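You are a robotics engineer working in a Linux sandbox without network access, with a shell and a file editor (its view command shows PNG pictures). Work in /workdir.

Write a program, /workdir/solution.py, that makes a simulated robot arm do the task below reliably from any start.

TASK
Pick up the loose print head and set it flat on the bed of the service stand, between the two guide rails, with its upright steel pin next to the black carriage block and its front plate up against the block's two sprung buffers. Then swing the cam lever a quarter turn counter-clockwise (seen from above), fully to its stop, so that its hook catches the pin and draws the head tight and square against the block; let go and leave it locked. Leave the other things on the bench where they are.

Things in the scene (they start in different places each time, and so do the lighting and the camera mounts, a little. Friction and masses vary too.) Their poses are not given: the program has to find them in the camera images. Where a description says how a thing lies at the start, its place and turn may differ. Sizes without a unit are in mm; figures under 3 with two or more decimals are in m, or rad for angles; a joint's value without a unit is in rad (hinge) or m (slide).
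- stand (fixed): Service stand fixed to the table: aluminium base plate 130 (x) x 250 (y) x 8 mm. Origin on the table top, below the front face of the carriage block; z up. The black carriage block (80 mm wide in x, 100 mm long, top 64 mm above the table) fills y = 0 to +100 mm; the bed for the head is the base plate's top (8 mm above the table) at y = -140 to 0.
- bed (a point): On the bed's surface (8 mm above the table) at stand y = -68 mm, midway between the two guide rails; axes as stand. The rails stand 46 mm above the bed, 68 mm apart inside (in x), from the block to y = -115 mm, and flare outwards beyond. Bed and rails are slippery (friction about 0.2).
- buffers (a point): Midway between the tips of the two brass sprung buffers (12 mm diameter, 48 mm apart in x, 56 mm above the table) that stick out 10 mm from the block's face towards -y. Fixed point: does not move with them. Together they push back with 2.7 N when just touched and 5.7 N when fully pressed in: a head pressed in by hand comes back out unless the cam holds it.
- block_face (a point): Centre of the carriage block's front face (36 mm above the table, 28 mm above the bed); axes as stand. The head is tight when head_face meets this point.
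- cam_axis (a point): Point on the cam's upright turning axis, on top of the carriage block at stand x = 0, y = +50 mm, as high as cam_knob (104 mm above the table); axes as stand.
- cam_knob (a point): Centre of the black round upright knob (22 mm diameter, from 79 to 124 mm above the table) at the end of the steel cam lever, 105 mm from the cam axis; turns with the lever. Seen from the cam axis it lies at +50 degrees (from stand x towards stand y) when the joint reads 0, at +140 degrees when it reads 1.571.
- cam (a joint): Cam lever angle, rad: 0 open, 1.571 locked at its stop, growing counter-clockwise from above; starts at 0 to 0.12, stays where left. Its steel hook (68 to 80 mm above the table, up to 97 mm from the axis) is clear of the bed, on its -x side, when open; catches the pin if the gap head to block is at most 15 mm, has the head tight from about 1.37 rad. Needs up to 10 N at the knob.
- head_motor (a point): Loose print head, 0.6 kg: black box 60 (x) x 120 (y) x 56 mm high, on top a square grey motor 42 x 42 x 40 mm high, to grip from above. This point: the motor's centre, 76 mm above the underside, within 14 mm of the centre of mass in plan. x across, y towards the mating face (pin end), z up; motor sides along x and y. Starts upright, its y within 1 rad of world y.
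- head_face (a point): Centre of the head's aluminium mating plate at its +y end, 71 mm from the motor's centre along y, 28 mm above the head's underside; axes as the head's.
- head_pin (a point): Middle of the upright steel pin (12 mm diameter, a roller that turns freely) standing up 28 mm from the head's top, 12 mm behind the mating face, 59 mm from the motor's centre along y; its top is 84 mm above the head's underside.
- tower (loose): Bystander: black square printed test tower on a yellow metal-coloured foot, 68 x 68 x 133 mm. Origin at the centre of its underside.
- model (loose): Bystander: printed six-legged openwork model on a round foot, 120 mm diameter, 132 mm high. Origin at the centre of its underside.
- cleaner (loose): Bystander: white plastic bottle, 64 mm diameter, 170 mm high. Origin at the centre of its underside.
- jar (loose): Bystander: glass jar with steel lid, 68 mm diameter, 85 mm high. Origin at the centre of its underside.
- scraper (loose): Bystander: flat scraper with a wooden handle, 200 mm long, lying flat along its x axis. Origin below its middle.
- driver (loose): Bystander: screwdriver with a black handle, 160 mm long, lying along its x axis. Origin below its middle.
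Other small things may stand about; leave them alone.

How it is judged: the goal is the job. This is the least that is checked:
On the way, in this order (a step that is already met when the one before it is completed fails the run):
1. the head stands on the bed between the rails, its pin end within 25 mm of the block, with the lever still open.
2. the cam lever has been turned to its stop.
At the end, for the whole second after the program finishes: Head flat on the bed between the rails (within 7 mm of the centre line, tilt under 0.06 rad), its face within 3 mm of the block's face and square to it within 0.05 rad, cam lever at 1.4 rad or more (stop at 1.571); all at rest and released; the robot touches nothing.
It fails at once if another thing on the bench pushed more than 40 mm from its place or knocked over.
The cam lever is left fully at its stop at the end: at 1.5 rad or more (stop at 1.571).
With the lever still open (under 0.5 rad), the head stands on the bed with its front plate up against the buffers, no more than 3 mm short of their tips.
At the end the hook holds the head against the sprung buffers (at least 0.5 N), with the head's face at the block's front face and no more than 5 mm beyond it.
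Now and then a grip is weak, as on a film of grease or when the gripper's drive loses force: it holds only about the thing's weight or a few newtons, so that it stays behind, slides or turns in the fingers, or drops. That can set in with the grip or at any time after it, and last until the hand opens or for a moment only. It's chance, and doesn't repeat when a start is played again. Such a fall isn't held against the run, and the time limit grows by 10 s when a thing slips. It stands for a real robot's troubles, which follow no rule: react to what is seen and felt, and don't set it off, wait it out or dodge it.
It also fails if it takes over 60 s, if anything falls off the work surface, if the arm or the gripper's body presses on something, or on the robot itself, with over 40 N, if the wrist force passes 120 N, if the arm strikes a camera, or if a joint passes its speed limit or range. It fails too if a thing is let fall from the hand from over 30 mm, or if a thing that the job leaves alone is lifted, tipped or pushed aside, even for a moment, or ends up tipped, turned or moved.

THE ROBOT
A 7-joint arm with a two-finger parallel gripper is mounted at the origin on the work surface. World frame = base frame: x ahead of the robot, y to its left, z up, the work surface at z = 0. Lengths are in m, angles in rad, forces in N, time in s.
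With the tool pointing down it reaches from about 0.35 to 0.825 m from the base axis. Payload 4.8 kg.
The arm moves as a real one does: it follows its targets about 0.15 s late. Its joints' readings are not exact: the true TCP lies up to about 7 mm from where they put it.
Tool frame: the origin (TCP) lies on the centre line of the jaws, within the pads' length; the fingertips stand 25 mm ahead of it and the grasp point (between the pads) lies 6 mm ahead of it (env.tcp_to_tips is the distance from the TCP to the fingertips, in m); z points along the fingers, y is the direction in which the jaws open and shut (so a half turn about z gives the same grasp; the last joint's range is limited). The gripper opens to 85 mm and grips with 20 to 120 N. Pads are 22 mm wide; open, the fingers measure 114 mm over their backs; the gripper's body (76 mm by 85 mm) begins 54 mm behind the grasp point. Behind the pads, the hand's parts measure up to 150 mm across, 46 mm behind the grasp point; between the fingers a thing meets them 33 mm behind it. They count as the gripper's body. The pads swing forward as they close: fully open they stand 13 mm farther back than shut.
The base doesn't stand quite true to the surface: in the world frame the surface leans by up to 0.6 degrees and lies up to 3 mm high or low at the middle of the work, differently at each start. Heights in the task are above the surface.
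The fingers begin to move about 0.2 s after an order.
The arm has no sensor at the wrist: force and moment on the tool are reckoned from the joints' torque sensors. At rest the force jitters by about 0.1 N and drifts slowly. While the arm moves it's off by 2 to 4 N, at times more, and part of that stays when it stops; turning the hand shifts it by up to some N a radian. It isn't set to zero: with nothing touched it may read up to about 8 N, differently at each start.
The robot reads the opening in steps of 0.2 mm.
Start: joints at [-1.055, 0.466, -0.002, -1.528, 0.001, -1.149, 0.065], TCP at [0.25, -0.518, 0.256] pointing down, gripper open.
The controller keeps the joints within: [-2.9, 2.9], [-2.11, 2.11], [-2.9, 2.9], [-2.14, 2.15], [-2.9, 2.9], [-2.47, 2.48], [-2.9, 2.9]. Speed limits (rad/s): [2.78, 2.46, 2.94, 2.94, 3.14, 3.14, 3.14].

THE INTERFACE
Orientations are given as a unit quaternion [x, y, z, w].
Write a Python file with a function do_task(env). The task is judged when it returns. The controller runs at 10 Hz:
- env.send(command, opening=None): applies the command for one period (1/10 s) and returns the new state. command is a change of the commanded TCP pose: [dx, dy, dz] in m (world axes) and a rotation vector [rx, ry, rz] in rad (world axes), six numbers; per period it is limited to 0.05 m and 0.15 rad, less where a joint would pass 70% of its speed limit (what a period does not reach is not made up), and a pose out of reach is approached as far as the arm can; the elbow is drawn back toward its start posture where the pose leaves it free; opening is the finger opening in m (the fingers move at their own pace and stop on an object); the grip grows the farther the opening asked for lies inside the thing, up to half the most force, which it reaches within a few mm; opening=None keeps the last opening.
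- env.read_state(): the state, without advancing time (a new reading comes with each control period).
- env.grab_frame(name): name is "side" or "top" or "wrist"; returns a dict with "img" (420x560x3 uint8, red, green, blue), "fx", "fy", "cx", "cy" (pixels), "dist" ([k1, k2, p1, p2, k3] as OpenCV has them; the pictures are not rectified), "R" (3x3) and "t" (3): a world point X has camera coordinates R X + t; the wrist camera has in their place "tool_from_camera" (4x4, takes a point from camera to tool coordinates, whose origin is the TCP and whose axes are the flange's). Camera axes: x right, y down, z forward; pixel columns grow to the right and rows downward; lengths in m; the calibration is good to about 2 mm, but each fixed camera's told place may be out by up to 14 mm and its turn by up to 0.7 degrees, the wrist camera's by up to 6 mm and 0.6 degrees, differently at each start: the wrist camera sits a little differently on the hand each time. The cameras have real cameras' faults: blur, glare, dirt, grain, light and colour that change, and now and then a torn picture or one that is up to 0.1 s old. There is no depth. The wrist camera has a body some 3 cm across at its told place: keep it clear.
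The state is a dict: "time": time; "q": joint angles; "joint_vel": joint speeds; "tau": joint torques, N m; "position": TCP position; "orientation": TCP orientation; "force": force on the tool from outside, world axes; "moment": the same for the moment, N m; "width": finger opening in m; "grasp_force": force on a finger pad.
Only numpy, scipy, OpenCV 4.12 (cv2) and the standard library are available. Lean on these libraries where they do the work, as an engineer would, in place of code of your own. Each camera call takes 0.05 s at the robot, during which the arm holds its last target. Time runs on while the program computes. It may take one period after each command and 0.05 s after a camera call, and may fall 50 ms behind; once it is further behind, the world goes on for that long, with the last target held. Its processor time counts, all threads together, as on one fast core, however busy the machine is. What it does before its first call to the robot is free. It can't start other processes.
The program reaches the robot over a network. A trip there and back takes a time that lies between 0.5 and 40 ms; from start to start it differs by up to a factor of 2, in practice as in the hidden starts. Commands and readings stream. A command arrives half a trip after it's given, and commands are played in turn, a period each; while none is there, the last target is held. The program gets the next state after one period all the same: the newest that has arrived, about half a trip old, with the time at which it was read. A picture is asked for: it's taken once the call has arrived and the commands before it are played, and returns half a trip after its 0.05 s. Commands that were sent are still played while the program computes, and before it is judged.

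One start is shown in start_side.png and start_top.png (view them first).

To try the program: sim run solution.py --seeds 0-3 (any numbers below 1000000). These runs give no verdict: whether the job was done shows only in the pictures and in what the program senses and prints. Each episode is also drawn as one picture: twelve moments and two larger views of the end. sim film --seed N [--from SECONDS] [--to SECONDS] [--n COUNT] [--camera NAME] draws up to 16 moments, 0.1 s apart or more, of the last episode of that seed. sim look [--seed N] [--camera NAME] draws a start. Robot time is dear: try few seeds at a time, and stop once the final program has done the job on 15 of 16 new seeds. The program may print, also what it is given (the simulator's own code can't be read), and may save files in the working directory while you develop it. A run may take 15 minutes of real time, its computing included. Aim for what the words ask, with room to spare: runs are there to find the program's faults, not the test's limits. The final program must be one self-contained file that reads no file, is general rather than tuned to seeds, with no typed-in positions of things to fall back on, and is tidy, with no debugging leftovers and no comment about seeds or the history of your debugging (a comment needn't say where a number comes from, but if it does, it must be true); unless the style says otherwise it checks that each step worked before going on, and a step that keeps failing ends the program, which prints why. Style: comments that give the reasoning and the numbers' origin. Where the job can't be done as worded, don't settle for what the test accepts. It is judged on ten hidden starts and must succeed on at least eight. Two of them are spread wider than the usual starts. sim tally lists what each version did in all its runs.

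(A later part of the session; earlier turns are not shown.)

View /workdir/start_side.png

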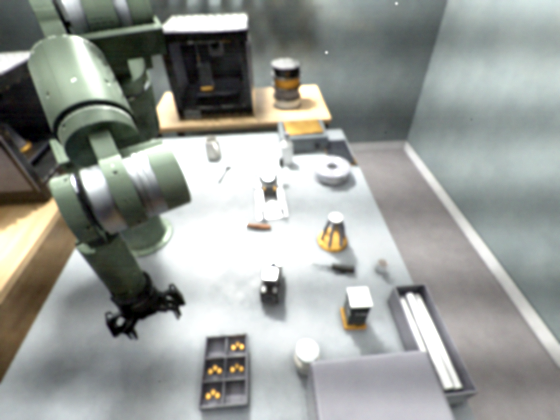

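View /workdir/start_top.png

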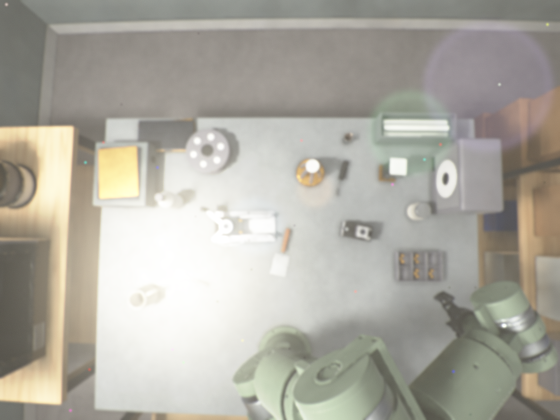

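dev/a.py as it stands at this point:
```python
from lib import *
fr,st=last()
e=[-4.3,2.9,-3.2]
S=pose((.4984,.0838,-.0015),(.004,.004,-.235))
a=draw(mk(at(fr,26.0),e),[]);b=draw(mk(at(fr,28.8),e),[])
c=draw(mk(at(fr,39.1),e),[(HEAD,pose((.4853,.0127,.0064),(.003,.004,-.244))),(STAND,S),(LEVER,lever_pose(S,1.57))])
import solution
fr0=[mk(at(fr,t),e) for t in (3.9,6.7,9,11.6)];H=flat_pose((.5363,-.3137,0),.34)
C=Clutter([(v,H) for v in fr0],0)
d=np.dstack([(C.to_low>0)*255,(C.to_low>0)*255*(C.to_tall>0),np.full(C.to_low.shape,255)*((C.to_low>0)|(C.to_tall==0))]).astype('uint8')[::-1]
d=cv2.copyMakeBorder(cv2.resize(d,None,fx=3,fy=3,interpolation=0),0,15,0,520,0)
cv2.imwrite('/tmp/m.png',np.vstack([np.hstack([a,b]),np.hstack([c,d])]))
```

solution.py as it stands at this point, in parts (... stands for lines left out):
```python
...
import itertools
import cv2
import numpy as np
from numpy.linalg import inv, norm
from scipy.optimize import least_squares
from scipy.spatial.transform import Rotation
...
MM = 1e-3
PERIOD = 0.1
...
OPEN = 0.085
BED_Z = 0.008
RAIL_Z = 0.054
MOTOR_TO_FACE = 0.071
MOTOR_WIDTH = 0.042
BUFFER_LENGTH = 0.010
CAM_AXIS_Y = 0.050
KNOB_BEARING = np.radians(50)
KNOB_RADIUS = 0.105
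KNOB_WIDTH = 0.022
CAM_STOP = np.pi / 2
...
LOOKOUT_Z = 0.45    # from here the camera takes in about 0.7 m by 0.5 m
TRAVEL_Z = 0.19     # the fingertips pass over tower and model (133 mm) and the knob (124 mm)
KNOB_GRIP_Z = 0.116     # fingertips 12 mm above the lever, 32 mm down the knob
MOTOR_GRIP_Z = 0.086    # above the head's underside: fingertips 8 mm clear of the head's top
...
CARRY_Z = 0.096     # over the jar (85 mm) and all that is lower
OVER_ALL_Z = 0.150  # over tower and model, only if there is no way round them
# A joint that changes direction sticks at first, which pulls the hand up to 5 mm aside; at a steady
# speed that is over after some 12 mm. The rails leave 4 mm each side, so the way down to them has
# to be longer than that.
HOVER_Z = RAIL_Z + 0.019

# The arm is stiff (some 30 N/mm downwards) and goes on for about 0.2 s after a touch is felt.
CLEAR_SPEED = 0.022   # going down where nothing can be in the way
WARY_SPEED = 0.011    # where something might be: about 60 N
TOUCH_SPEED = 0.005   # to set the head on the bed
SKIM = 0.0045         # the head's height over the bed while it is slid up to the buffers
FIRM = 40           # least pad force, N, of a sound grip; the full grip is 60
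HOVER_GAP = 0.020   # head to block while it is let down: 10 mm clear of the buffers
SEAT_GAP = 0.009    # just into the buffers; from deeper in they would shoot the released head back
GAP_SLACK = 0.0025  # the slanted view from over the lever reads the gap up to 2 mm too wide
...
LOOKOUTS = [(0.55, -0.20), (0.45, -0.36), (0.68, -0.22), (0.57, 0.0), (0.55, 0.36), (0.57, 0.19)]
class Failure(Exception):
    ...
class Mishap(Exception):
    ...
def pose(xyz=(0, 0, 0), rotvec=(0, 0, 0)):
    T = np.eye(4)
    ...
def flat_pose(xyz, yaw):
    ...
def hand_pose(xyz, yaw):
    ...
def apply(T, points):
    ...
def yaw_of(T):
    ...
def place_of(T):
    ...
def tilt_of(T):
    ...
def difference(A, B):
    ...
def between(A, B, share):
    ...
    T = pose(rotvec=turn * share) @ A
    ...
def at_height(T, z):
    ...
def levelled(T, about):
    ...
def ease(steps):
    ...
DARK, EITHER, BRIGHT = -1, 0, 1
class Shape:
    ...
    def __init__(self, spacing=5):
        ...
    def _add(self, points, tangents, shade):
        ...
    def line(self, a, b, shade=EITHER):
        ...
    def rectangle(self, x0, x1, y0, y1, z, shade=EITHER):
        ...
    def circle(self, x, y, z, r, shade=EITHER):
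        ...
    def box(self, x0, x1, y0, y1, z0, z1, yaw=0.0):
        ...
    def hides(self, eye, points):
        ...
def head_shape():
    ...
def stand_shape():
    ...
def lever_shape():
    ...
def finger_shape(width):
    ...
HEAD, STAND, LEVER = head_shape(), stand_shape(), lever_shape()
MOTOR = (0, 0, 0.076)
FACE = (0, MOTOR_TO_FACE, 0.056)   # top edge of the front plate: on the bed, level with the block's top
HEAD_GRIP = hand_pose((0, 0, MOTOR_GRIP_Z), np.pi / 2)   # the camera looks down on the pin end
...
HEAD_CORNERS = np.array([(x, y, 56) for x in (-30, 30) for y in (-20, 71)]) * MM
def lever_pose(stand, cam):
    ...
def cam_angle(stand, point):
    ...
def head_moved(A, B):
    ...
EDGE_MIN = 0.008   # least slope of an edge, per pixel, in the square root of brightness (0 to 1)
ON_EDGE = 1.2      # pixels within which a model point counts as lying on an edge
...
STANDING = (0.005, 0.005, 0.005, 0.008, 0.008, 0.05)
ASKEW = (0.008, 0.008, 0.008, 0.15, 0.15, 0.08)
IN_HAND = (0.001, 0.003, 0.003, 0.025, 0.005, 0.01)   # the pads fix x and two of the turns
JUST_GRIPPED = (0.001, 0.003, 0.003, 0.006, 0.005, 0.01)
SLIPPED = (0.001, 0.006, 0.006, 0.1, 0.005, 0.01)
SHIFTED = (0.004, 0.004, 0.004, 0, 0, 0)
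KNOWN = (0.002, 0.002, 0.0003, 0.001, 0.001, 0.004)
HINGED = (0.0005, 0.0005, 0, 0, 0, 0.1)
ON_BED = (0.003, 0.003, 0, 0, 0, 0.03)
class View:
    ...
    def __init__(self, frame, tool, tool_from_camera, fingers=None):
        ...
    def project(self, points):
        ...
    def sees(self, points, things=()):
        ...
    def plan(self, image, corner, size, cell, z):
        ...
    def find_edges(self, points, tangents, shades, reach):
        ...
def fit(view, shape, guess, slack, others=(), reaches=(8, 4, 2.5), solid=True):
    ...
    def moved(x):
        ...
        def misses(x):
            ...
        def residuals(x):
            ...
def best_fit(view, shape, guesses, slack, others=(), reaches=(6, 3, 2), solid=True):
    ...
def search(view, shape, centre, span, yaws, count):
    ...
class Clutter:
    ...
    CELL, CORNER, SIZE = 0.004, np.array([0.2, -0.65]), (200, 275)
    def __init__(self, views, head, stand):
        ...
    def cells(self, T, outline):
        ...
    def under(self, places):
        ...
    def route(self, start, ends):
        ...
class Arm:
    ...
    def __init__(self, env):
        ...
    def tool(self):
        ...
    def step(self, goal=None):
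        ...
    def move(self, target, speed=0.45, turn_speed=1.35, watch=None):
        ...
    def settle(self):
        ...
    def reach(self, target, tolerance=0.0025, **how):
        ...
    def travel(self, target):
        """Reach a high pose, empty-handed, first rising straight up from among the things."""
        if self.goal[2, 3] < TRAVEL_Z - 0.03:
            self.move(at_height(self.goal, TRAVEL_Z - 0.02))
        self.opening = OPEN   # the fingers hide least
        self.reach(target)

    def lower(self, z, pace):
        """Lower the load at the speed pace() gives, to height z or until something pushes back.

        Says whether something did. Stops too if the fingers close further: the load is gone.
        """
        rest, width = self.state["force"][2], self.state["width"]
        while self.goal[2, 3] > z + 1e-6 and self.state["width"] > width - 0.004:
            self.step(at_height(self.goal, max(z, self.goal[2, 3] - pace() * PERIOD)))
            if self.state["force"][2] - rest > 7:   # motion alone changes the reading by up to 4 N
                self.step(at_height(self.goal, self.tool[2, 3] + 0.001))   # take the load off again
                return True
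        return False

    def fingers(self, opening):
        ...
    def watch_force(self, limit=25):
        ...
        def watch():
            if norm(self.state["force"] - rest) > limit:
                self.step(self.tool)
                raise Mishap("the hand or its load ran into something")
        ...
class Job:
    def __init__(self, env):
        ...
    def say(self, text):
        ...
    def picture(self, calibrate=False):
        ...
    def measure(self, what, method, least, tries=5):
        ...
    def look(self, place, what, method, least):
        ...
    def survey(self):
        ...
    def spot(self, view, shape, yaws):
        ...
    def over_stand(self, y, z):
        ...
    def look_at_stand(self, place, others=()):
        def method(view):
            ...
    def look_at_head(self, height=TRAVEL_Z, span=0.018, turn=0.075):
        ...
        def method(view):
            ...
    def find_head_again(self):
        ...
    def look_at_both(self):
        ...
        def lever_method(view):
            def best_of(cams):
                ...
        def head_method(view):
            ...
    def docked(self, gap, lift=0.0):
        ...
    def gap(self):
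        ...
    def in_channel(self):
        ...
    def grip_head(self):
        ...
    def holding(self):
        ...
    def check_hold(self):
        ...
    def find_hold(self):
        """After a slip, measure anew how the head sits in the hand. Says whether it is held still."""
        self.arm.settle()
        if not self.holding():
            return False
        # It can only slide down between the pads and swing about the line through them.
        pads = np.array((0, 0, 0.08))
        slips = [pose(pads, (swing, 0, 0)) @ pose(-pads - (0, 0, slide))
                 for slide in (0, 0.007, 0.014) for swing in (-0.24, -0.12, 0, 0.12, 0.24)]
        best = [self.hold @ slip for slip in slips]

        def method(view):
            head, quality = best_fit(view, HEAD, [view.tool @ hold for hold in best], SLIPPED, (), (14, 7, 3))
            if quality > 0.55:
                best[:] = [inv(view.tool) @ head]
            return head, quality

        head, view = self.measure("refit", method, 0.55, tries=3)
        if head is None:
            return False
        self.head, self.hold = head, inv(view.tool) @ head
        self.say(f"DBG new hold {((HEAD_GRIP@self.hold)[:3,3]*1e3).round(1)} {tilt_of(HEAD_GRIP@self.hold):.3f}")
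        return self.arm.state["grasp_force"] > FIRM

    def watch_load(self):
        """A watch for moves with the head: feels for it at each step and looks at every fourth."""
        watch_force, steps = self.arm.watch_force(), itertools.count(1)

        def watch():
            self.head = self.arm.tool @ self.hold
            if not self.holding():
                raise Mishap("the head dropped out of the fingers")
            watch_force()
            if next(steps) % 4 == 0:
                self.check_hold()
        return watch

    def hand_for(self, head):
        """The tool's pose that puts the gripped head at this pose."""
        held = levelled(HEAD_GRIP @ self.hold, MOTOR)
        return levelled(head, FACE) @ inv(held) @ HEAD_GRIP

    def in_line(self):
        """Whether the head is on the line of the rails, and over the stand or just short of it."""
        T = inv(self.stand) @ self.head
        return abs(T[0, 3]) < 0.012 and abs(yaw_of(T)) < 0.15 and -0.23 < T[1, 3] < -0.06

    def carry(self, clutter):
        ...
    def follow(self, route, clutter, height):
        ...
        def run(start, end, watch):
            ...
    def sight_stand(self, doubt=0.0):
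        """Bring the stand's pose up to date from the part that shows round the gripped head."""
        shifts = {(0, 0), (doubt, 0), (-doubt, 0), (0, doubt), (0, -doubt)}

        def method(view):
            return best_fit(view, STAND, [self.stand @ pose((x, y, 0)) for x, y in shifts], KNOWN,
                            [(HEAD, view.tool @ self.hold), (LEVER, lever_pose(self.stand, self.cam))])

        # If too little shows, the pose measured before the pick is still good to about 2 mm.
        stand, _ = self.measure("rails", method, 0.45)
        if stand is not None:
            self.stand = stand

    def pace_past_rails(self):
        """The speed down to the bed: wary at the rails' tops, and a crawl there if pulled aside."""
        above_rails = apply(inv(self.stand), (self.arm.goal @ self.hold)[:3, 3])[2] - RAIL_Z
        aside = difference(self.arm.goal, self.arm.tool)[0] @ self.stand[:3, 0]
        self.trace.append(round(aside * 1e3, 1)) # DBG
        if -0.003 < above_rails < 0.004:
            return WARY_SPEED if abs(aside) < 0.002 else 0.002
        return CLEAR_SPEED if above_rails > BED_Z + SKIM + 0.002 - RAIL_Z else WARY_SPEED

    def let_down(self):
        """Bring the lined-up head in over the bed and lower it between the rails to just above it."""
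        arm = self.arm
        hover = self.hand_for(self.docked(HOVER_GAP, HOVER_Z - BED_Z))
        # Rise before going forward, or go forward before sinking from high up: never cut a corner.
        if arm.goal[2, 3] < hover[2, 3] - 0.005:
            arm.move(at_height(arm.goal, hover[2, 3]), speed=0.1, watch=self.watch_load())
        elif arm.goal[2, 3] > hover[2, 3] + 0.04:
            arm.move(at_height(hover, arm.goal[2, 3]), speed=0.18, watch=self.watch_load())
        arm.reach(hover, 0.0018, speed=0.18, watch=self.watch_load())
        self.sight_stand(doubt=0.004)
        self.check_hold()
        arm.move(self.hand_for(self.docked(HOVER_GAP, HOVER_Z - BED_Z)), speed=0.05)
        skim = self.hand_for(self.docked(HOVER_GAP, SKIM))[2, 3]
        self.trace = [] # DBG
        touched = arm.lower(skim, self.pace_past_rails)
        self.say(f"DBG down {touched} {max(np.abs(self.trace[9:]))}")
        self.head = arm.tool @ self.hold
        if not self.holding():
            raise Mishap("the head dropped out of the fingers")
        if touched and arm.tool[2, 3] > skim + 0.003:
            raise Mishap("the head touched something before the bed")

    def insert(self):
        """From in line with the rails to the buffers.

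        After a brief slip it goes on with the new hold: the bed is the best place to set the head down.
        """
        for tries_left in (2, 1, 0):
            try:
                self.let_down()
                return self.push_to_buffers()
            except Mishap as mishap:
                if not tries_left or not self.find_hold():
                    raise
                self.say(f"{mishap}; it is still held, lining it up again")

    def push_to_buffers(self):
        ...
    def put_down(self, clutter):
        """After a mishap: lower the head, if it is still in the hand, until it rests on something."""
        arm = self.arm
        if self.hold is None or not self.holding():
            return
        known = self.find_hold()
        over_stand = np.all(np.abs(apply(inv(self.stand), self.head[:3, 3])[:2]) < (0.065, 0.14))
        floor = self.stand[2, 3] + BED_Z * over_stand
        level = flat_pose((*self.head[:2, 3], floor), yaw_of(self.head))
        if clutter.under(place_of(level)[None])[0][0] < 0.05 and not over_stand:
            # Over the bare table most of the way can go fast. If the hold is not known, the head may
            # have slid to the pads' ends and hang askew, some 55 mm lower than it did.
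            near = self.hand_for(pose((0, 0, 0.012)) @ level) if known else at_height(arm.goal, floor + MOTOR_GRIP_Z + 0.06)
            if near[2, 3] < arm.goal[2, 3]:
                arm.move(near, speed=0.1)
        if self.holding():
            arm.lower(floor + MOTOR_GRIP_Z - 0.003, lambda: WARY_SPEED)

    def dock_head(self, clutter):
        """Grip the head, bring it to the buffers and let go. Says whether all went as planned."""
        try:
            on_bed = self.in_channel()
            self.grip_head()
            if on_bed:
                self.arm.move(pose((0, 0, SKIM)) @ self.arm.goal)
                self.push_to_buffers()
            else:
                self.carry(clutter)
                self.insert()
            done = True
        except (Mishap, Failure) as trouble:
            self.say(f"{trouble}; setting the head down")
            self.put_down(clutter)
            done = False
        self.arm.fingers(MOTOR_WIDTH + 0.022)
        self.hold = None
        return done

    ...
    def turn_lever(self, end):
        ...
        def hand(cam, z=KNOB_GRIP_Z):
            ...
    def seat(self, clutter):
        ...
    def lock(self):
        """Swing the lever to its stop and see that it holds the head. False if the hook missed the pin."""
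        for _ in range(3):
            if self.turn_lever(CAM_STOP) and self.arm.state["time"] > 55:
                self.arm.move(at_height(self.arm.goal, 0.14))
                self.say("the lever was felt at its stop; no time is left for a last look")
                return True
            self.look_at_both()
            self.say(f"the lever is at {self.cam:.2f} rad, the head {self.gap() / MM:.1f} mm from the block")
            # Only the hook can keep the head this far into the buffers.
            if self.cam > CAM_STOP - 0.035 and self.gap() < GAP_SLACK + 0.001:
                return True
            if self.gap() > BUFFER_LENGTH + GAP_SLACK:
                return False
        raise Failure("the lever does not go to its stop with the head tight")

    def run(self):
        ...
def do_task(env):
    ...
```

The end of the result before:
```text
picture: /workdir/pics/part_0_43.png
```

```bash
cd /workdir; python3 - <<'E'
s=open('solution.py').read()
def rep(a,b):
    global s
    assert s.count(a)==1,(s.count(a),a)
    s=s.replace(a,b)
def block(a,b,new):
    global s
    i=s.index(a);j=s.index(b,i);s=s[:i]+new+s[j:]
block("# The arm is stiff (some","SKIM =",'''# Speeds for going down. The arm is stiff and goes on for about 0.2 s after a touch is felt:
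# a touch was measured to give up to 10 N for each mm/s.
CLEAR_SPEED = 0.022   # where nothing can be in the way
WARY_SPEED = 0.007    # where something might be
TOUCH_SPEED = 0.004   # to set the head down
''')
rep('''            if norm(self.state["force"] - rest) > limit:
''','''            change = self.state["force"] - rest
            # Less force upwards is only the load leaving the table.
            if norm([*change[:2], max(change[2], 0)]) > limit:
''')
block("    def watch_load(self)","    def hand_for",'''    def watch_load(self):
        """A watch for moves with the head: feels for it at each step and looks at every fourth.

        A slip often shows as a change in the pads' force; then it looks at once.
        """
        watch_force, steps = self.arm.watch_force(), itertools.count(1)
        grip = self.arm.state["grasp_force"]

        def watch():
            self.head = self.arm.tool @ self.hold
            if not self.holding():
                raise Mishap("the head dropped out of the fingers")
            watch_force()
            if next(steps) % 4 == 0 or abs(self.arm.state["grasp_force"] - grip) > 7:
                self.check_hold()
        return watch

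''')
rep("def lower(self, z, pace):","def lower(self, z, pace, watch=None):")
rep('''                return True
        return False

    def fingers''','''                return True
            if watch:
                watch()
        return False

    def fingers''')
rep("arm.lower(skim, self.pace_past_rails)","arm.lower(skim, self.pace_past_rails, self.watch_load())")
rep("if -0.003 < above_rails < 0.004:","if -0.002 < above_rails < 0.003:")
rep("above_rails > BED_Z + SKIM + 0.002 - RAIL_Z","above_rails + RAIL_Z > BED_Z + SKIM + 0.004")
rep('''        return self.arm.state["grasp_force"] > FIRM
''','''        return True
''')
rep("if not tries_left or not self.find_hold():",'if not (tries_left and self.find_hold() and self.arm.state["grasp_force"] > FIRM):')
rep('''"rails", method, 0.45)''','''"rails", method, 0.4, tries=3)''')
block("        level = flat_pose((*self.head","    def dock_head",'''        level = flat_pose((*self.head[:2, 3], floor), yaw_of(self.head))
        bare = clutter.under(place_of(level)[None])[0][0] < 0.1 and not over_stand
        # Go fast only as far as nothing can be in the way. If the hold is not known, the head may
        # have slid to the pads' ends and hang askew, some 50 mm lower than it did.
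        room = 0.010 if bare else RAIL_Z + 0.010
        resting = self.hand_for(level) if known else at_height(arm.goal, floor + MOTOR_GRIP_Z)
        near = pose((0, 0, room + (0 if known else 0.05))) @ resting
        if near[2, 3] < arm.goal[2, 3] and self.holding():
            arm.move(near, speed=0.1)
        if self.holding():
            arm.lower(floor + MOTOR_GRIP_Z - 0.003,
                      lambda: WARY_SPEED if abs(arm.goal[2, 3] - resting[2, 3]) > 0.004 else TOUCH_SPEED)

''')
open('solution.py','w').write(s)
E
sed -n '1,70p;500,1100p' solution.py
```

```text
"""Dock the print head on the service stand and lock it with the cam lever.

Everything is measured with the wrist camera, by fitting edge models of the head, the stand
and the lever to its pictures. Head and stand are compared within one picture wherever it
matters, so that the errors of the joints and of the camera's mount cancel. After each action
the program looks again and picks the next action from what it sees; that is also how it
recovers from a slip.
"""
import itertools

import cv2
import numpy as np
from numpy.linalg import inv, norm
from scipy.optimize import least_squares
from scipy.spatial.transform import Rotation

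cv2.setNumThreads(1)   # the time of all threads counts, so more of them gain nothing

MM = 1e-3
PERIOD = 0.1

# From the task's description.
OPEN = 0.085
BED_Z = 0.008
RAIL_Z = 0.054
MOTOR_TO_FACE = 0.071
MOTOR_WIDTH = 0.042
BUFFER_LENGTH = 0.010
CAM_AXIS_Y = 0.050
KNOB_BEARING = np.radians(50)
KNOB_RADIUS = 0.105
KNOB_WIDTH = 0.022
CAM_STOP = np.pi / 2

# Heights of the TCP above the table.
LOOKOUT_Z = 0.45    # from here the camera takes in about 0.7 m by 0.5 m
TRAVEL_Z = 0.19     # the fingertips pass over tower and model (133 mm) and the knob (124 mm)
KNOB_GRIP_Z = 0.116     # fingertips 12 mm above the lever, 32 mm down the knob
MOTOR_GRIP_Z = 0.086    # above the head's underside: fingertips 8 mm clear of the head's top

# Heights of the carried head's underside: no more than needed, as it may drop.
CARRY_Z = 0.096     # over the jar (85 mm) and all that is lower
OVER_ALL_Z = 0.150  # over tower and model, only if there is no way round them
# A joint that changes direction sticks at first, which pulls the hand up to 5 mm aside; at a steady
# speed that is over after some 12 mm. The rails leave 4 mm each side, so the way down to them has
# to be longer than that.
HOVER_Z = RAIL_Z + 0.019

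# Speeds for going down. The arm is stiff and goes on for about 0.2 s after a touch is felt:
# a touch was measured to give up to 10 N for each mm/s.
CLEAR_SPEED = 0.022   # where nothing can be in the way
WARY_SPEED = 0.007    # where something might be
TOUCH_SPEED = 0.004   # to set the head down
SKIM = 0.0045         # the head's height over the bed while it is slid up to the buffers
FIRM = 40           # least pad force, N, of a sound grip; the full grip is 60
HOVER_GAP = 0.020   # head to block while it is let down: 10 mm clear of the buffers
SEAT_GAP = 0.009    # just into the buffers; from deeper in they would shoot the released head back
GAP_SLACK = 0.0025  # the slanted view from over the lever reads the gap up to 2 mm too wide

# Lookouts (x, y of the TCP) that together cover the arm's reach. The head is sought on the
# right first and the stand on the left first, but every picture is searched for both.
LOOKOUTS = [(0.55, -0.20), (0.45, -0.36), (0.68, -0.22), (0.57, 0.0), (0.55, 0.36), (0.57, 0.19)]


class Failure(Exception):
    """A step did not work, even after its retries."""


class Mishap(Exception):
    """The head slipped or met something; the action is given up and tried afresh."""
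        u = np.linspace(0, 1, 25)[:, None]
        offsets = np.arange(-0.12, 0.121, 0.06)
        options = []
        for (rank, end), dx, dy, early in itertools.product(enumerate(ends), offsets, offsets, (0, -0.5, 0.5)):
            b = place_of(end)
            middle = (a + b) / 2 + (dx, dy, early * (b - a)[2])
            places = (1 - u) ** 2 * a + 2 * u * (1 - u) * middle + u * u * b
            low, room = self.under(places)
            risk = low.mean() + 20 * (np.maximum(0, 1 - room / 0.04) ** 2).mean()
            length = norm(np.diff(places[:, :2], axis=0), axis=1).sum()
            options.append(((0.1 + risk) * (length + 0.1) + 0.015 * rank, places))
        return min(options, key=lambda option: option[0])[1]


# ----------------------------------------------------------------------- arm

class Arm:
    """Smooth moves to absolute poses, on top of the controller's changes of pose."""

    def __init__(self, env):
        self.env = env
        self.state = env.read_state()
        self.goal = self.tool
        self.opening = OPEN

    @property
    def tool(self):
        return pose(self.state["position"], Rotation.from_quat(self.state["orientation"]).as_rotvec())

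    def step(self, goal=None):
        goal = self.goal if goal is None else goal
        self.state = self.env.send(np.concatenate(difference(self.goal, goal)), self.opening)
        self.goal = goal

    def move(self, target, speed=0.45, turn_speed=1.35, watch=None):
        """The top speeds stay inside the controller's limits of 0.5 m/s and 1.5 rad/s."""
        start = self.goal
        shift, turn = difference(start, target)
        seconds = 1.5 * max(norm(shift) / speed, norm(turn) / turn_speed)
        seconds = max(seconds, np.sqrt(6 * norm(shift) / 1.5))   # at most 1.5 m/s2
        for share in ease(int(seconds / PERIOD) + 1):
            self.step(between(start, target, share))
            if watch:
                watch()

    def settle(self):
        """Wait until the arm has caught up, so that pictures and readings agree."""
        for i in range(10):
            before = self.state["position"]
            self.step()
            if i >= 2 and norm(self.state["position"] - before) < 0.5 * MM:
                return

    def reach(self, target, tolerance=0.0025, **how):
        """Move and settle. What the controller dropped at a joint's limit is made up."""
        for _ in range(4):
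            self.move(target, **how)
            self.settle()
            for _ in range(10):   # a sticking joint creeps in within about a second
                shift, turn = difference(self.tool, target)
                if norm(shift) < tolerance and norm(turn) < 0.015:
                    return
                if norm(shift) > 0.015 or norm(turn) > 0.06:
                    break
                self.step()
            self.goal = self.tool
            print("DBG resync", shift, turn, self.state["q"])
        raise Failure(f"the arm cannot reach {target[:3, 3].round(3)}")

    def travel(self, target):
        """Reach a high pose, empty-handed, first rising straight up from among the things."""
        if self.goal[2, 3] < TRAVEL_Z - 0.03:
            self.move(at_height(self.goal, TRAVEL_Z - 0.02))
        self.opening = OPEN   # the fingers hide least
        self.reach(target)

    def lower(self, z, pace, watch=None):
        """Lower the load at the speed pace() gives, to height z or until something pushes back.

        Says whether something did. Stops too if the fingers close further: the load is gone.
        """
        rest, width = self.state["force"][2], self.state["width"]
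        while self.goal[2, 3] > z + 1e-6 and self.state["width"] > width - 0.004:
            self.step(at_height(self.goal, max(z, self.goal[2, 3] - pace() * PERIOD)))
            if self.state["force"][2] - rest > 7:   # motion alone changes the reading by up to 4 N
                self.step(at_height(self.goal, self.tool[2, 3] + 0.001))   # take the load off again
                return True
            if watch:
                watch()
        return False

    def fingers(self, opening):
        """Order an opening and wait until the fingers, which start 0.2 s late, have stopped."""
        self.opening = opening
        for i in range(20):
            before = self.state["width"]
            self.step()
            if i >= 4 and abs(self.state["width"] - before) < 0.3 * MM:
                break
        return self.state["width"]

    def watch_force(self, limit=25):
        """A watch for move() that backs off from a collision. The reading errs by some N in motion."""
        rest = self.state["force"]

        def watch():
            change = self.state["force"] - rest
            # Less force upwards is only the load leaving the table.
            if norm([*change[:2], max(change[2], 0)]) > limit:
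                self.step(self.tool)
                raise Mishap("the hand or its load ran into something")
        return watch


# ----------------------------------------------------------------------- job

class Job:
    def __init__(self, env):
        self.env, self.arm = env, Arm(env)
        self.mount_errors = []
        self.sightings = []
        self.trace = [] # DBG
        self.head = self.stand = None   # poses as last seen
        self.hold = None                # the head's pose in the tool frame, while it is gripped
        self.cam = 0.06

    def say(self, text):
        print(f"{self.arm.state['time']:5.1f} s  {text}")

    # ---- looking

    def picture(self, calibrate=False):
        """A wrist picture. With calibrate, the open pads in it also tell how the camera sits on the hand."""
        frame = self.env.grab_frame("wrist")
        self.arm.state = self.env.read_state()
        told, fingers = frame["tool_from_camera"], finger_shape(self.arm.state["width"])
        if calibrate:
            guesses = [pose((x, y, 0)) for x in (-0.004, 0.002) for y in (-0.003, 0.003)]
            view = View(frame, np.eye(4), told)
            error, quality = best_fit(view, fingers, guesses, SHIFTED, (), (16, 8, 4, 2.5), solid=False)
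            if quality > 0.6:
                self.mount_errors.append(error[:3, 3])
        error = np.median(self.mount_errors, axis=0) if self.mount_errors else np.zeros(3)
        return View(frame, self.arm.tool, pose(-error) @ told, fingers)

    def measure(self, what, method, least, tries=5):
        """Repeat method(view) -> (pose, quality) until two pictures agree, as one may be torn or old."""
        results = []
        for _ in range(tries):
            view = self.picture()
            T, quality = method(view)
            self.say(f"DBG {what} q={quality:.2f} {T is not None and ((T[:3,3]*1e3).round(1), Rotation.from_matrix(T[:3,:3]).as_rotvec().round(3))}")
            if quality > least:
                for other in results:
                    if head_moved(T, other) < 0.002:
                        return between(T, other, 0.5), view
                results.append(T)
            self.arm.step()
        return None, view

    def look(self, place, what, method, least):
        """Measure from a place or, as glare depends on the viewpoint, from beside it."""
        for shift in ((0, 0, 0), (-0.04, 0, 0.03), (0.03, -0.03, 0.03)):
            if norm(difference(self.arm.goal, place)[0] + shift) > MM:
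                self.arm.travel(pose(shift) @ place)
            T, view = self.measure(what, method, least, tries=4)
            if T is not None:
                return T, view
        raise Failure(f"{what} cannot be made out")

    def survey(self):
        """Find head and stand roughly, from high up."""
        self.picture(calibrate=True)
        lookouts = list(LOOKOUTS)
        while self.head is None or self.stand is None:
            if not lookouts:
                raise Failure(f"the {'head' if self.head is None else 'stand'} is nowhere to be seen")
            seeking_head = self.head is None
            self.arm.travel(hand_pose((*lookouts.pop(0 if seeking_head else -1), LOOKOUT_Z), np.pi / 2))
            for _ in range(2):   # the first picture may be torn
                view = self.picture(calibrate=True)
                if self.head is None:
                    self.head = self.spot(view, HEAD, np.arange(-1.5, 1.51, 0.075))
                if self.stand is None:
                    self.stand = self.spot(view, STAND, np.arange(-1.0, 1.01, 0.05))
                if (self.head if seeking_head else self.stand) is not None:
                    break
            self.sightings.append(view)
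        self.say(f"DBG mount {np.round(np.array(self.mount_errors)*1e3,1).tolist()}")

    def spot(self, view, shape, yaws):
        """The shape's pose in a lookout picture, if it is there and mostly in view."""
        guesses = search(view, shape, (*view.tool[:2, 3] - (0, 0.05), 0), 0.3, yaws, 4)
        T, quality = best_fit(view, shape, guesses, STANDING, reaches=(5, 3, 2))
        self.say(f"DBG spot q={quality:.2f} {T is not None and (T[:3,3]*1e3).round(1)}")
        return T if quality > 0.68 else None   # the right thing scores 0.75 or more, others mostly under 0.6

    def over_stand(self, y, z):
        return levelled(self.stand, (0, 0, 0)) @ hand_pose((0, y, z), np.pi / 2)

    def look_at_stand(self, place, others=()):
        def method(view):
            # The stand has many parallel edges; a search keeps the fit from taking the wrong ones.
            guesses = search(view, STAND, self.stand[:3, 3], 0.015, [yaw_of(self.stand)], 1)
            return best_fit(view, STAND, [*guesses, self.stand], STANDING,
                            [(LEVER, lever_pose(self.stand, self.cam)), *others])

        self.stand, view = self.look(place, "the stand", method, 0.5)
        return view

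    def look_at_head(self, height=TRAVEL_Z, span=0.018, turn=0.075):
        """Measure the head from above, within this span and turn of where it was last seen."""
        def method(view):
            yaws = yaw_of(self.head) + np.arange(-turn, turn + 0.01, 0.075)
            guesses = search(view, HEAD, (*self.head[:2, 3], self.stand[2, 3]), span, yaws, 3)
            others = [(STAND, self.stand)]
            upright = best_fit(view, HEAD, [*guesses, self.head], STANDING, others)
            if upright[1] > 0.8:
                return upright
            # After a fall it may lie askew, one end on the base plate or one side on a rail.
            tilts = [(0, 0, 0), (0.15, 0, 0), (-0.15, 0, 0), (0, 0.2, 0), (0, -0.2, 0)]
            guesses = [upright[0] @ pose(MOTOR, tilt) @ pose(-np.array(MOTOR)) for tilt in tilts]
            askew = best_fit(view, HEAD, guesses, ASKEW, others, (10, 5, 3, 2))
            return askew if askew[1] > upright[1] + 0.06 else upright

        place = hand_pose((*self.head[:2, 3], height), yaw_of(self.head) + np.pi / 2)
        self.head, view = self.look(place, "the head", method, 0.55)
        return view

    def find_head_again(self):
        """After a mishap: search widely from higher up, then measure from the usual height."""
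        self.head = flat_pose((*self.head[:2, 3], self.stand[2, 3]), yaw_of(self.head))
        self.look_at_head(0.26, 0.12, 0.9)
        self.look_at_head()

    def look_at_both(self):
        """Measure stand, lever and the head on the bed, all from one place."""
        place = self.over_stand(0.06, 0.24)   # the knob and the head's motor are both just in view
        self.look_at_stand(place, [(HEAD, self.head)])

        def lever_method(view):
            def best_of(cams):
                return best_fit(view, LEVER, [lever_pose(self.stand, a) for a in cams], HINGED, (), (10, 4, 2))
            near = best_of(self.cam + np.array([0, -0.12, 0.12]))
            return near if near[1] > 0.55 else best_of(np.arange(0, 1.61, 0.1))

        def head_method(view):
            return best_fit(view, HEAD, [self.docked(gap) for gap in (0, 0.005, 0.01, 0.015, 0.02, 0.03)],
< truncated lines 319-369 >
...orce'].round(1)}")
            if quality > 0.38 and moved < 0.003:
                return view
        raise Mishap("the head slipped in the fingers")

    def find_hold(self):
        """After a slip, measure anew how the head sits in the hand. Says whether it is held still."""
        self.arm.settle()
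        if not self.holding():
            return False
        # It can only slide down between the pads and swing about the line through them.
        pads = np.array((0, 0, 0.08))
        slips = [pose(pads, (swing, 0, 0)) @ pose(-pads - (0, 0, slide))
                 for slide in (0, 0.007, 0.014) for swing in (-0.24, -0.12, 0, 0.12, 0.24)]
        best = [self.hold @ slip for slip in slips]

        def method(view):
            head, quality = best_fit(view, HEAD, [view.tool @ hold for hold in best], SLIPPED, (), (14, 7, 3))
            if quality > 0.55:
                best[:] = [inv(view.tool) @ head]
            return head, quality

        head, view = self.measure("refit", method, 0.55, tries=3)
        if head is None:
            return False
        self.head, self.hold = head, inv(view.tool) @ head
        self.say(f"DBG new hold {((HEAD_GRIP@self.hold)[:3,3]*1e3).round(1)} {tilt_of(HEAD_GRIP@self.hold):.3f}")
        return True

    def watch_load(self):
        """A watch for moves with the head: feels for it at each step and looks at every fourth.

        A slip often shows as a change in the pads' force; then it looks at once.
        """
        watch_force, steps = self.arm.watch_force(), itertools.count(1)
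        grip = self.arm.state["grasp_force"]

        def watch():
            self.head = self.arm.tool @ self.hold
            if not self.holding():
                raise Mishap("the head dropped out of the fingers")
            watch_force()
            if next(steps) % 4 == 0 or abs(self.arm.state["grasp_force"] - grip) > 7:
                self.check_hold()
        return watch

    def hand_for(self, head):
        """The tool's pose that puts the gripped head at this pose."""
        held = levelled(HEAD_GRIP @ self.hold, MOTOR)
        return levelled(head, FACE) @ inv(held) @ HEAD_GRIP

    def in_line(self):
        """Whether the head is on the line of the rails, and over the stand or just short of it."""
        T = inv(self.stand) @ self.head
        return abs(T[0, 3]) < 0.012 and abs(yaw_of(T)) < 0.15 and -0.23 < T[1, 3] < -0.06

    def carry(self, clutter):
        """Lift the head and bring it in line with the rails."""
        floor = self.stand[2, 3]
        route, height = None, floor + HOVER_Z
        if not self.in_line():
            # Best lined up before its face reaches the base plate: then it cannot drop across a rail.
            route = clutter.route(self.head, [self.docked(gap) for gap in (0.145, 0.11, 0.075)])
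            height = floor + (CARRY_Z if clutter.under(route)[1].min() > 0.012 else OVER_ALL_Z)
            self.say(f"DBG route {route[::8].round(3).tolist()} {np.round(clutter.under(route),2)[:,::3].tolist()} h {height:.3f}")
        lifted = flat_pose((*self.head[:2, 3], height), yaw_of(self.head))
        self.arm.move(self.hand_for(lifted), speed=0.15, watch=self.watch_load())
        self.check_hold()
        if route is not None:
            self.follow(route, clutter, height)

    def follow(self, route, clutter, height):
        """Carry the head along a route. If it slips, stop over the nearest bare stretch."""
        # Paced by the way of the head's face, so that turning counts too.
        way = np.r_[0, np.cumsum(norm(np.diff(route, axis=0) * (1, 1, 0.2), axis=1))]

        def run(start, end, watch):
            for share in ease(int(1.5 * abs(end - start) / 0.22 / PERIOD) + 3):
                self.done = start + share * (end - start)
                x, y, yaw = (np.interp(self.done, way, column) for column in route.T)
                self.arm.step(self.hand_for(flat_pose((x, y, height), yaw)))
                watch()

        try:
            run(0, way[-1], self.watch_load())
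        except Mishap:
            if self.holding():
                refuge = way[np.argmin(clutter.under(route)[0] + 0.5 * np.abs(way - self.done))]
                if abs(refuge - self.done) > 0.005:
                    run(self.done, refuge, lambda: None)
                    self.head = self.arm.goal @ self.hold
            raise

    def sight_stand(self, doubt=0.0):
        """Bring the stand's pose up to date from the part that shows round the gripped head."""
        shifts = {(0, 0), (doubt, 0), (-doubt, 0), (0, doubt), (0, -doubt)}

        def method(view):
            return best_fit(view, STAND, [self.stand @ pose((x, y, 0)) for x, y in shifts], KNOWN,
                            [(HEAD, view.tool @ self.hold), (LEVER, lever_pose(self.stand, self.cam))])

        # If too little shows, the pose measured before the pick is still good to about 2 mm.
        stand, _ = self.measure("rails", method, 0.4, tries=3)
        if stand is not None:
            self.stand = stand

    def pace_past_rails(self):
        """The speed down to the bed: wary at the rails' tops, and a crawl there if pulled aside."""
        above_rails = apply(inv(self.stand), (self.arm.goal @ self.hold)[:3, 3])[2] - RAIL_Z
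        aside = difference(self.arm.goal, self.arm.tool)[0] @ self.stand[:3, 0]
        self.trace.append(round(aside * 1e3, 1)) # DBG
        if -0.002 < above_rails < 0.003:
            return WARY_SPEED if abs(aside) < 0.002 else 0.002
        return CLEAR_SPEED if above_rails + RAIL_Z > BED_Z + SKIM + 0.004 else WARY_SPEED

    def let_down(self):
        """Bring the lined-up head in over the bed and lower it between the rails to just above it."""
        arm = self.arm
        hover = self.hand_for(self.docked(HOVER_GAP, HOVER_Z - BED_Z))
        # Rise before going forward, or go forward before sinking from high up: never cut a corner.
        if arm.goal[2, 3] < hover[2, 3] - 0.005:
            arm.move(at_height(arm.goal, hover[2, 3]), speed=0.1, watch=self.watch_load())
        elif arm.goal[2, 3] > hover[2, 3] + 0.04:
            arm.move(at_height(hover, arm.goal[2, 3]), speed=0.18, watch=self.watch_load())
        arm.reach(hover, 0.0018, speed=0.18, watch=self.watch_load())
        self.sight_stand(doubt=0.004)
        self.check_hold()
        arm.move(self.hand_for(self.docked(HOVER_GAP, HOVER_Z - BED_Z)), speed=0.05)
        skim = self.hand_for(self.docked(HOVER_GAP, SKIM))[2, 3]
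        self.trace = [] # DBG
        touched = arm.lower(skim, self.pace_past_rails, self.watch_load())
        self.say(f"DBG down {touched} {max(np.abs(self.trace[9:]))}")
        self.head = arm.tool @ self.hold
        if not self.holding():
            raise Mishap("the head dropped out of the fingers")
        if touched and arm.tool[2, 3] > skim + 0.003:
            raise Mishap("the head touched something before the bed")

    def insert(self):
        """From in line with the rails to the buffers.

        After a brief slip it goes on with the new hold: the bed is the best place to set the head down.
        """
        for tries_left in (2, 1, 0):
            try:
                self.let_down()
                return self.push_to_buffers()
            except Mishap as mishap:
                if not (tries_left and self.find_hold() and self.arm.state["grasp_force"] > FIRM):
                    raise
                self.say(f"{mishap}; it is still held, lining it up again")

    def push_to_buffers(self):
        """Bring the head forward, by eye, until it just presses on the buffers, and set it down."""
        arm = self.arm
        for _ in range(4):
            arm.settle()
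            self.sight_stand()
            head, view = self.measure("slide", lambda v: fit(v, HEAD, v.tool @ self.hold, IN_HAND), 0.45)
            if head is None:
                raise Mishap("the head slipped in the fingers")
            self.head, self.hold = head, inv(view.tool) @ head
            x, y, _ = apply(inv(self.stand) @ head, FACE)
            self.say(f"DBG gap {-y*1e3:.1f} x {x*1e3:.1f} F {arm.state['force'].round(1)}")
            if abs(y + SEAT_GAP) < 0.7 * MM:
                break
            # Sideways the hook squares the head; small corrections would only make the arm hunt.
            shift = self.stand[:3, :3] @ (np.clip(x, -MM, MM) - x, -y - SEAT_GAP, 0)
            arm.move(pose(shift) @ arm.goal, speed=0.04, watch=arm.watch_force())
        # With a weak grip the touch may not be felt, so the depth is bounded too.
        bed = self.hand_for(self.docked(SEAT_GAP))[2, 3]
        felt = arm.lower(bed - 0.004, lambda: TOUCH_SPEED)
        self.say(f"DBG touch {felt} {(arm.tool[2,3]-bed)*1e3:.1f} F {arm.state['force'].round(1)}")

    def put_down(self, clutter):
        """After a mishap: lower the head, if it is still in the hand, until it rests on something."""
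        arm = self.arm
        if self.hold is None or not self.holding():
            return
        known = self.find_hold()
        over_stand = np.all(np.abs(apply(inv(self.stand), self.head[:3, 3])[:2]) < (0.065, 0.14))
        floor = self.stand[2, 3] + BED_Z * over_stand
        level = flat_pose((*self.head[:2, 3], floor), yaw_of(self.head))
        bare = clutter.under(place_of(level)[None])[0][0] < 0.1 and not over_stand
        # Go fast only as far as nothing can be in the way. If the hold is not known, the head may
        # have slid to the pads' ends and hang askew, some 50 mm lower than it did.
        room = 0.010 if bare else RAIL_Z + 0.010
        resting = self.hand_for(level) if known else at_height(arm.goal, floor + MOTOR_GRIP_Z)
        near = pose((0, 0, room + (0 if known else 0.05))) @ resting
        if near[2, 3] < arm.goal[2, 3] and self.holding():
            arm.move(near, speed=0.1)
        if self.holding():
            arm.lower(floor + MOTOR_GRIP_Z - 0.003,
                      lambda: WARY_SPEED if abs(arm.goal[2, 3] - resting[2, 3]) > 0.004 else TOUCH_SPEED)

    def dock_head(self, clutter):
        """Grip the head, bring it to the buffers and let go. Says whether all went as planned."""
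        try:
            on_bed = self.in_channel()
            self.grip_head()
            if on_bed:
                self.arm.move(pose((0, 0, SKIM)) @ self.arm.goal)
                self.push_to_buffers()
            else:
                self.carry(clutter)
                self.insert()
            done = True
        except (Mishap, Failure) as trouble:
            self.say(f"{trouble}; setting the head down")
            self.put_down(clutter)
            done = False
        self.arm.fingers(MOTOR_WIDTH + 0.022)
        self.hold = None
        return done

    # ---- turning the lever

    def turn_lever(self, end):
        """Take the knob between the pads and swing it to one end of its range.

        Says whether the stop was felt there.
        """
        arm, stand = self.arm, levelled(self.stand, (0, CAM_AXIS_Y, 0.08))

        def hand(cam, z=KNOB_GRIP_Z):
            # The jaws close along the knob's way, so that a pad pushes it.
            return lever_pose(stand, cam) @ hand_pose((KNOB_RADIUS, 0, z), 0)

        arm.opening = KNOB_WIDTH + 0.03
        try:
            arm.move(hand(self.cam, z=0.165))
            arm.reach(hand(self.cam), speed=0.12, watch=arm.watch_force())
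        except Mishap as mishap:
            self.say(f"{mishap}; looking again")
            return False
        rest = arm.state["force"]
        # 2 mm of play on each side: clamped, the knob would fight the stiff arm over every
        # millimetre by which its circle is off.
        arm.fingers(KNOB_WIDTH + 0.004)
        way = np.sign(end - self.cam)
        cam, rate = self.cam, 0.0
        while (left := (end - cam) * way) > -0.1:   # 10 mm at the knob: more than play and errors
            rate = min(rate + 0.015, np.clip(left / 3, 0.01, 0.07))   # per period; the stop is met at 10 mm/s
            cam += way * rate
            arm.step(hand(cam))
            resistance = -way * (arm.state["force"] - rest) @ lever_pose(stand, cam)[:3, 1]
            self.trace.append((lever_pose(stand, cam)[:3, :3].T @ (arm.state["force"] - rest)).round(0).tolist()) # DBG
            # The cam itself needs at most 10 N, less near the stop; the reading drifts by some 5 N.
            near_stop = (end - cam_angle(stand, arm.state["position"])) * way < 0.03
            if resistance > (16 if near_stop else 30):
                break
        self.cam = np.clip(cam_angle(stand, arm.state["position"]), 0, CAM_STOP)
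        self.say(f"DBG turn {cam:.3f} {cam_angle(stand, arm.state['position']):.3f} {resistance:.1f} {self.trace[-30::3]}")
        arm.opening = KNOB_WIDTH + 0.03
        arm.step(hand(cam_angle(stand, arm.state["position"])))   # take back the lead over the arm
        arm.fingers(arm.opening)
        return near_stop and resistance > 16

    # ---- the whole job

    def seat(self, clutter):
        """Get the head standing against the buffers, released, and see that it does."""
        for _ in range(4):
            if not self.dock_head(clutter):
                self.find_head_again()
                continue
            self.look_at_both()
            self.say(f"the head stands {self.gap() / MM:.1f} mm from the block")
            if self.gap() < BUFFER_LENGTH + GAP_SLACK:
                return
            self.look_at_head()
        raise Failure("the head cannot be set against the buffers")

    def lock(self):
        """Swing the lever to its stop and see that it holds the head. False if the hook missed the pin."""
        for _ in range(3):
            if self.turn_lever(CAM_STOP) and self.arm.state["time"] > 55:
                self.arm.move(at_height(self.arm.goal, 0.14))
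                self.say("the lever was felt at its stop; no time is left for a last look")
                return True
            self.look_at_both()
            self.say(f"the lever is at {self.cam:.2f} rad, the head {self.gap() / MM:.1f} mm from the block")
            # Only the hook can keep the head this far into the buffers.
            if self.cam > CAM_STOP - 0.035 and self.gap() < GAP_SLACK + 0.001:
                return True
            if self.gap() > BUFFER_LENGTH + GAP_SLACK:
                return False
        raise Failure("the lever does not go to its stop with the head tight")

    def run(self):
        self.survey()
        self.sightings.append(self.look_at_stand(self.over_stand(-0.01, TRAVEL_Z)))
        self.sightings.append(self.look_at_head())
        clutter = Clutter(self.sightings, self.head, self.stand)
        for _ in range(2):
            self.seat(clutter)
            if self.lock():
                return self.say("locked")
            self.say("the hook has missed the pin; opening the lever")
            self.turn_lever(0.0)
            self.look_at_head()
        raise Failure("the hook does not catch the pin")
```

```bash
cd /workdir; python3 - <<'E'
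s=open('solution.py').read()
def rep(a,b):
    global s
    assert s.count(a)==1,(s.count(a),a)
    s=s.replace(a,b)
def block(a,b,new):
    global s
    i=s.index(a);j=s.index(b,i);s=s[:i]+new+s[j:]
block("# Heights of the TCP above","# Heights of the carried",'''# Heights of the TCP.
LOOKOUT_Z = 0.45      # from here the camera takes in about 0.75 m by 0.6 m
TRAVEL_Z = 0.19       # the fingertips pass over tower and model (133 mm) and the knob (124 mm)
KNOB_GRIP_Z = 0.123   # fingertips 25 mm down the knob, the gripper's body above the bottle (170 mm)
MOTOR_GRIP_Z = 0.086  # above the head's underside: fingertips 8 mm clear of the head's top

''')
block("SKIM =","# Lookouts",'''
SKIM = 0.0045       # the head's height over the bed while it is brought up to the buffers
HOVER_GAP = 0.020   # head to block while it is let down: 10 mm clear of the buffers
SEAT_GAP = 0.009    # just into the buffers; from deeper in they could shoot the released head back
GAP_SLACK = 0.0025  # the slanted view from over the lever reads the gap up to 2 mm too wide
FIRM = 40           # least pad force of a sound grip, N; the full grip is 60

''')
rep("> 7:   # motion alone changes the reading by up to 4 N","> 10:   # motion alone changes the reading by some 4 N")
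rep("for x in (-0.004, 0.002) for y","for x in (-0.003, 0.003) for y")
rep("arm.lower(floor + MOTOR_GRIP_Z - 0.003,\n","arm.lower(resting[2, 3] - 0.004,\n")
rep("arm.move(hand(self.cam, z=0.165))","arm.move(hand(self.cam, z=0.17))")
rep("self.arm.move(at_height(self.arm.goal, 0.14))","self.arm.move(at_height(self.arm.goal, 0.16))")
rep("        self.cam = 0.06\n","        self.cam = 0.06                 # the lever's angle as last seen; it starts at 0 to 0.12\n")
rep("        self.mount_errors = []\n        self.sightings = []\n","        self.mount_errors = []          # shifts of the wrist camera from its told place\n        self.sightings = []             # views of the bench, for the clutter map\n")
block("        # Paced by the way","    def sight_stand",'''        # Turning counts as way too, at 0.2 m per radian, which keeps it near 1 rad/s.
        way = np.r_[0, np.cumsum(norm(np.diff(route, axis=0) * (1, 1, 0.2), axis=1))]
        done = 0.0

        def run(end, watch=None):
            nonlocal done
            start = done
            for share in ease(int(1.5 * abs(end - start) / 0.22 / PERIOD) + 3):   # at most 0.22 m/s
                done = start + share * (end - start)
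                x, y, yaw = (np.interp(done, way, column) for column in route.T)
                self.arm.step(self.hand_for(flat_pose((x, y, height), yaw)))
                if watch:
                    watch()

        try:
            run(way[-1], self.watch_load())
        except Mishap:
            refuge = way[np.argmin(clutter.under(route)[0] + 0.5 * np.abs(way - done))]
            if self.holding() and abs(refuge - done) > 0.005:
                run(refuge)
                self.head = self.arm.goal @ self.hold
            raise

''')
rep("felt = arm.lower(bed - 0.004","arm.lower(bed - 0.004")
rep('''        self.say(f"DBG touch {felt}''','''        self.say(f"DBG touch''')
rep('''matters, so that the errors of the joints and of the camera's mount cancel. After each action
the program looks again and picks the next action from what it sees; that is also how it
recovers from a slip.''','''matters, so that the errors of the joints and of the camera's mount cancel. The carried head is
watched by eye and by feel; after a slip it is set down, found again and gripped afresh.''')
open('dev/dbg.py','w').write(s)
s=''.join(l for l in s.splitlines(True) if 'DBG' not in l)
s=s.replace("def measure(self, what, method","def measure(self, method").replace("self.measure(what, ","self.measure(")
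for w in ('"refit", ','"rails", ','"slide", '): rep("self.measure("+w,"self.measure(")
block('        head, view = self.measure(\n','        if head is None:\n            raise Mishap("the head is not seen','''
        def method(view):
            return best_fit(view, HEAD, [view.tool @ inv(HEAD_GRIP), self.head], JUST_GRIPPED, (), (10, 5, 2.5))

        head, view = self.measure(method, 0.45)
''')
rep('''            if quality > 0.38 and moved < 0.003:
                return view''','''            if quality > 0.38 and moved < 0.003:   # a firm hold measures 0.5 or more and about 1 mm
                return''')
rep("        clutter = Clutter(self.sightings, self.head, self.stand)\n",'''        self.say(f"head at {place_of(self.head).round(3)}, stand at {place_of(self.stand).round(3)}")
        clutter = Clutter(self.sightings, self.head, self.stand)
''')
open('solution.py','w').write(s)
E
sed -n '/    def docked/,/    def find_hold/p' solution.py; awk 'length>120' solution.py; for s in 100 101 102 103; do sim run solution.py --seeds $s > data/f_$s.txt 2>&1 & done; wait; cat data/f_10[0-3].txt
```

```text
    def docked(self, gap, lift=0.0):
        """The head's pose on the bed's centre line, its face this far from the block."""
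        return self.stand @ pose((0, -MOTOR_TO_FACE - gap, BED_Z + lift))

    def gap(self):
        return -apply(inv(self.stand) @ self.head, FACE)[1]

    def in_channel(self):
        """Whether the head stands flat on the bed, between the rails."""
        T = inv(self.stand) @ self.head
        return (abs(T[0, 3]) < 0.007 and -0.13 < T[1, 3] < -0.06 and abs(T[2, 3] - BED_Z) < 0.005
                and tilt_of(T) < 0.05 and abs(yaw_of(T)) < 0.1)

    # ---- moving the head

    def grip_head(self):
        arm = self.arm
        grip = levelled(self.head, MOTOR) @ HEAD_GRIP
        if tilt_of(self.head) > 0.6:
            raise Failure("the head has fallen over")
        arm.opening = MOTOR_WIDTH + 0.022   # no wider than needed, for the neighbours' sake
        arm.move(grip @ pose((0, 0, -0.055)))
        arm.reach(grip, speed=0.12, watch=arm.watch_force())
        width = arm.fingers(MOTOR_WIDTH - 0.012)   # deep enough for the full grip
        if abs(width - MOTOR_WIDTH) > 0.004:
            raise Mishap(f"the fingers closed to {width / MM:.0f} mm, which is not the motor")
        if arm.state["grasp_force"] < FIRM:
            raise Mishap("the grip feels weak")

        def method(view):
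            return best_fit(view, HEAD, [view.tool @ inv(HEAD_GRIP), self.head], JUST_GRIPPED, (), (10, 5, 2.5))

        head, view = self.measure(method, 0.45)
        if head is None:
            raise Mishap("the head is not seen in the hand")
        self.head, self.hold = head, inv(view.tool) @ head

    def holding(self):
        return self.arm.state["width"] > MOTOR_WIDTH - 0.004

    def check_hold(self):
        """Make sure by eye that the head still sits in the hand as it was gripped."""
        for _ in range(3):   # a bad picture is not a slip
            view = self.picture()
            head, quality = fit(view, HEAD, view.tool @ self.hold, IN_HAND)
            moved = head_moved(head, view.tool @ self.hold)
            if quality > 0.38 and moved < 0.003:   # a firm hold measures 0.5 or more and about 1 mm
                return
        raise Mishap("the head slipped in the fingers")

    def find_hold(self):
seed 100: ran (41.25 s, 1.94 s of it while the program computed)
  peaks (forces smoothed over 0.04 s; joint_speed as a share of its limit): {'wrist_N': 44.01, 'joint_speed': 0.39}
  printed:
     11.7 s  head at [ 0.567 -0.292  0.04 ], stand at [ 0.604  0.007 -0.228]
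     29.7 s  the head stands 11.0 mm from the block
     39.8 s  the lever is at 1.57 rad, the head 1.0 mm from the block
     39.8 s  locked
seed 100 drawn, picture: /workdir/pics/film_20_100.png
1 run
seed 101: ran (41.17 s, 2.01 s of it while the program computed)
  peaks (forces smoothed over 0.04 s; joint_speed as a share of its limit): {'wrist_N': 38.03, 'joint_speed': 0.41}
  printed:
     11.7 s  head at [ 0.482 -0.352  0.51 ], stand at [ 0.637 -0.013  0.055]
     29.7 s  the head stands 10.1 mm from the block
     39.7 s  the lever is at 1.57 rad, the head 0.2 mm from the block
     39.7 s  locked
seed 101 drawn, picture: /workdir/pics/film_21_101.png
1 run
seed 102: ran (41.87 s, 2.44 s of it while the program computed)
  peaks (forces smoothed over 0.04 s; joint_speed as a share of its limit): {'wrist_N': 46.89, 'joint_speed': 0.43}
  printed:
     11.2 s  head at [ 0.454 -0.252 -0.518], stand at [ 0.598 -0.039 -0.012]
     30.4 s  the head stands 11.6 mm from the block
     40.5 s  the lever is at 1.57 rad, the head 1.5 mm from the block
     40.5 s  locked
seed 102 drawn, picture: /workdir/pics/film_22_102.png
1 run
seed 103: ran (42.78 s, 2.71 s of it while the program computed)
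  peaks (forces smoothed over 0.04 s; joint_speed as a share of its limit): {'wrist_N': 43.27, 'joint_speed': 0.41}
  printed:
     11.6 s  head at [ 0.507 -0.306  0.355], stand at [0.535 0.166 0.184]
     31.0 s  the head stands 11.0 mm from the block
     41.4 s  the lever is at 1.57 rad, the head 0.8 mm from the block
     41.4 s  locked
seed 103 drawn, picture: /workdir/pics/film_23_103.png
1 run
```

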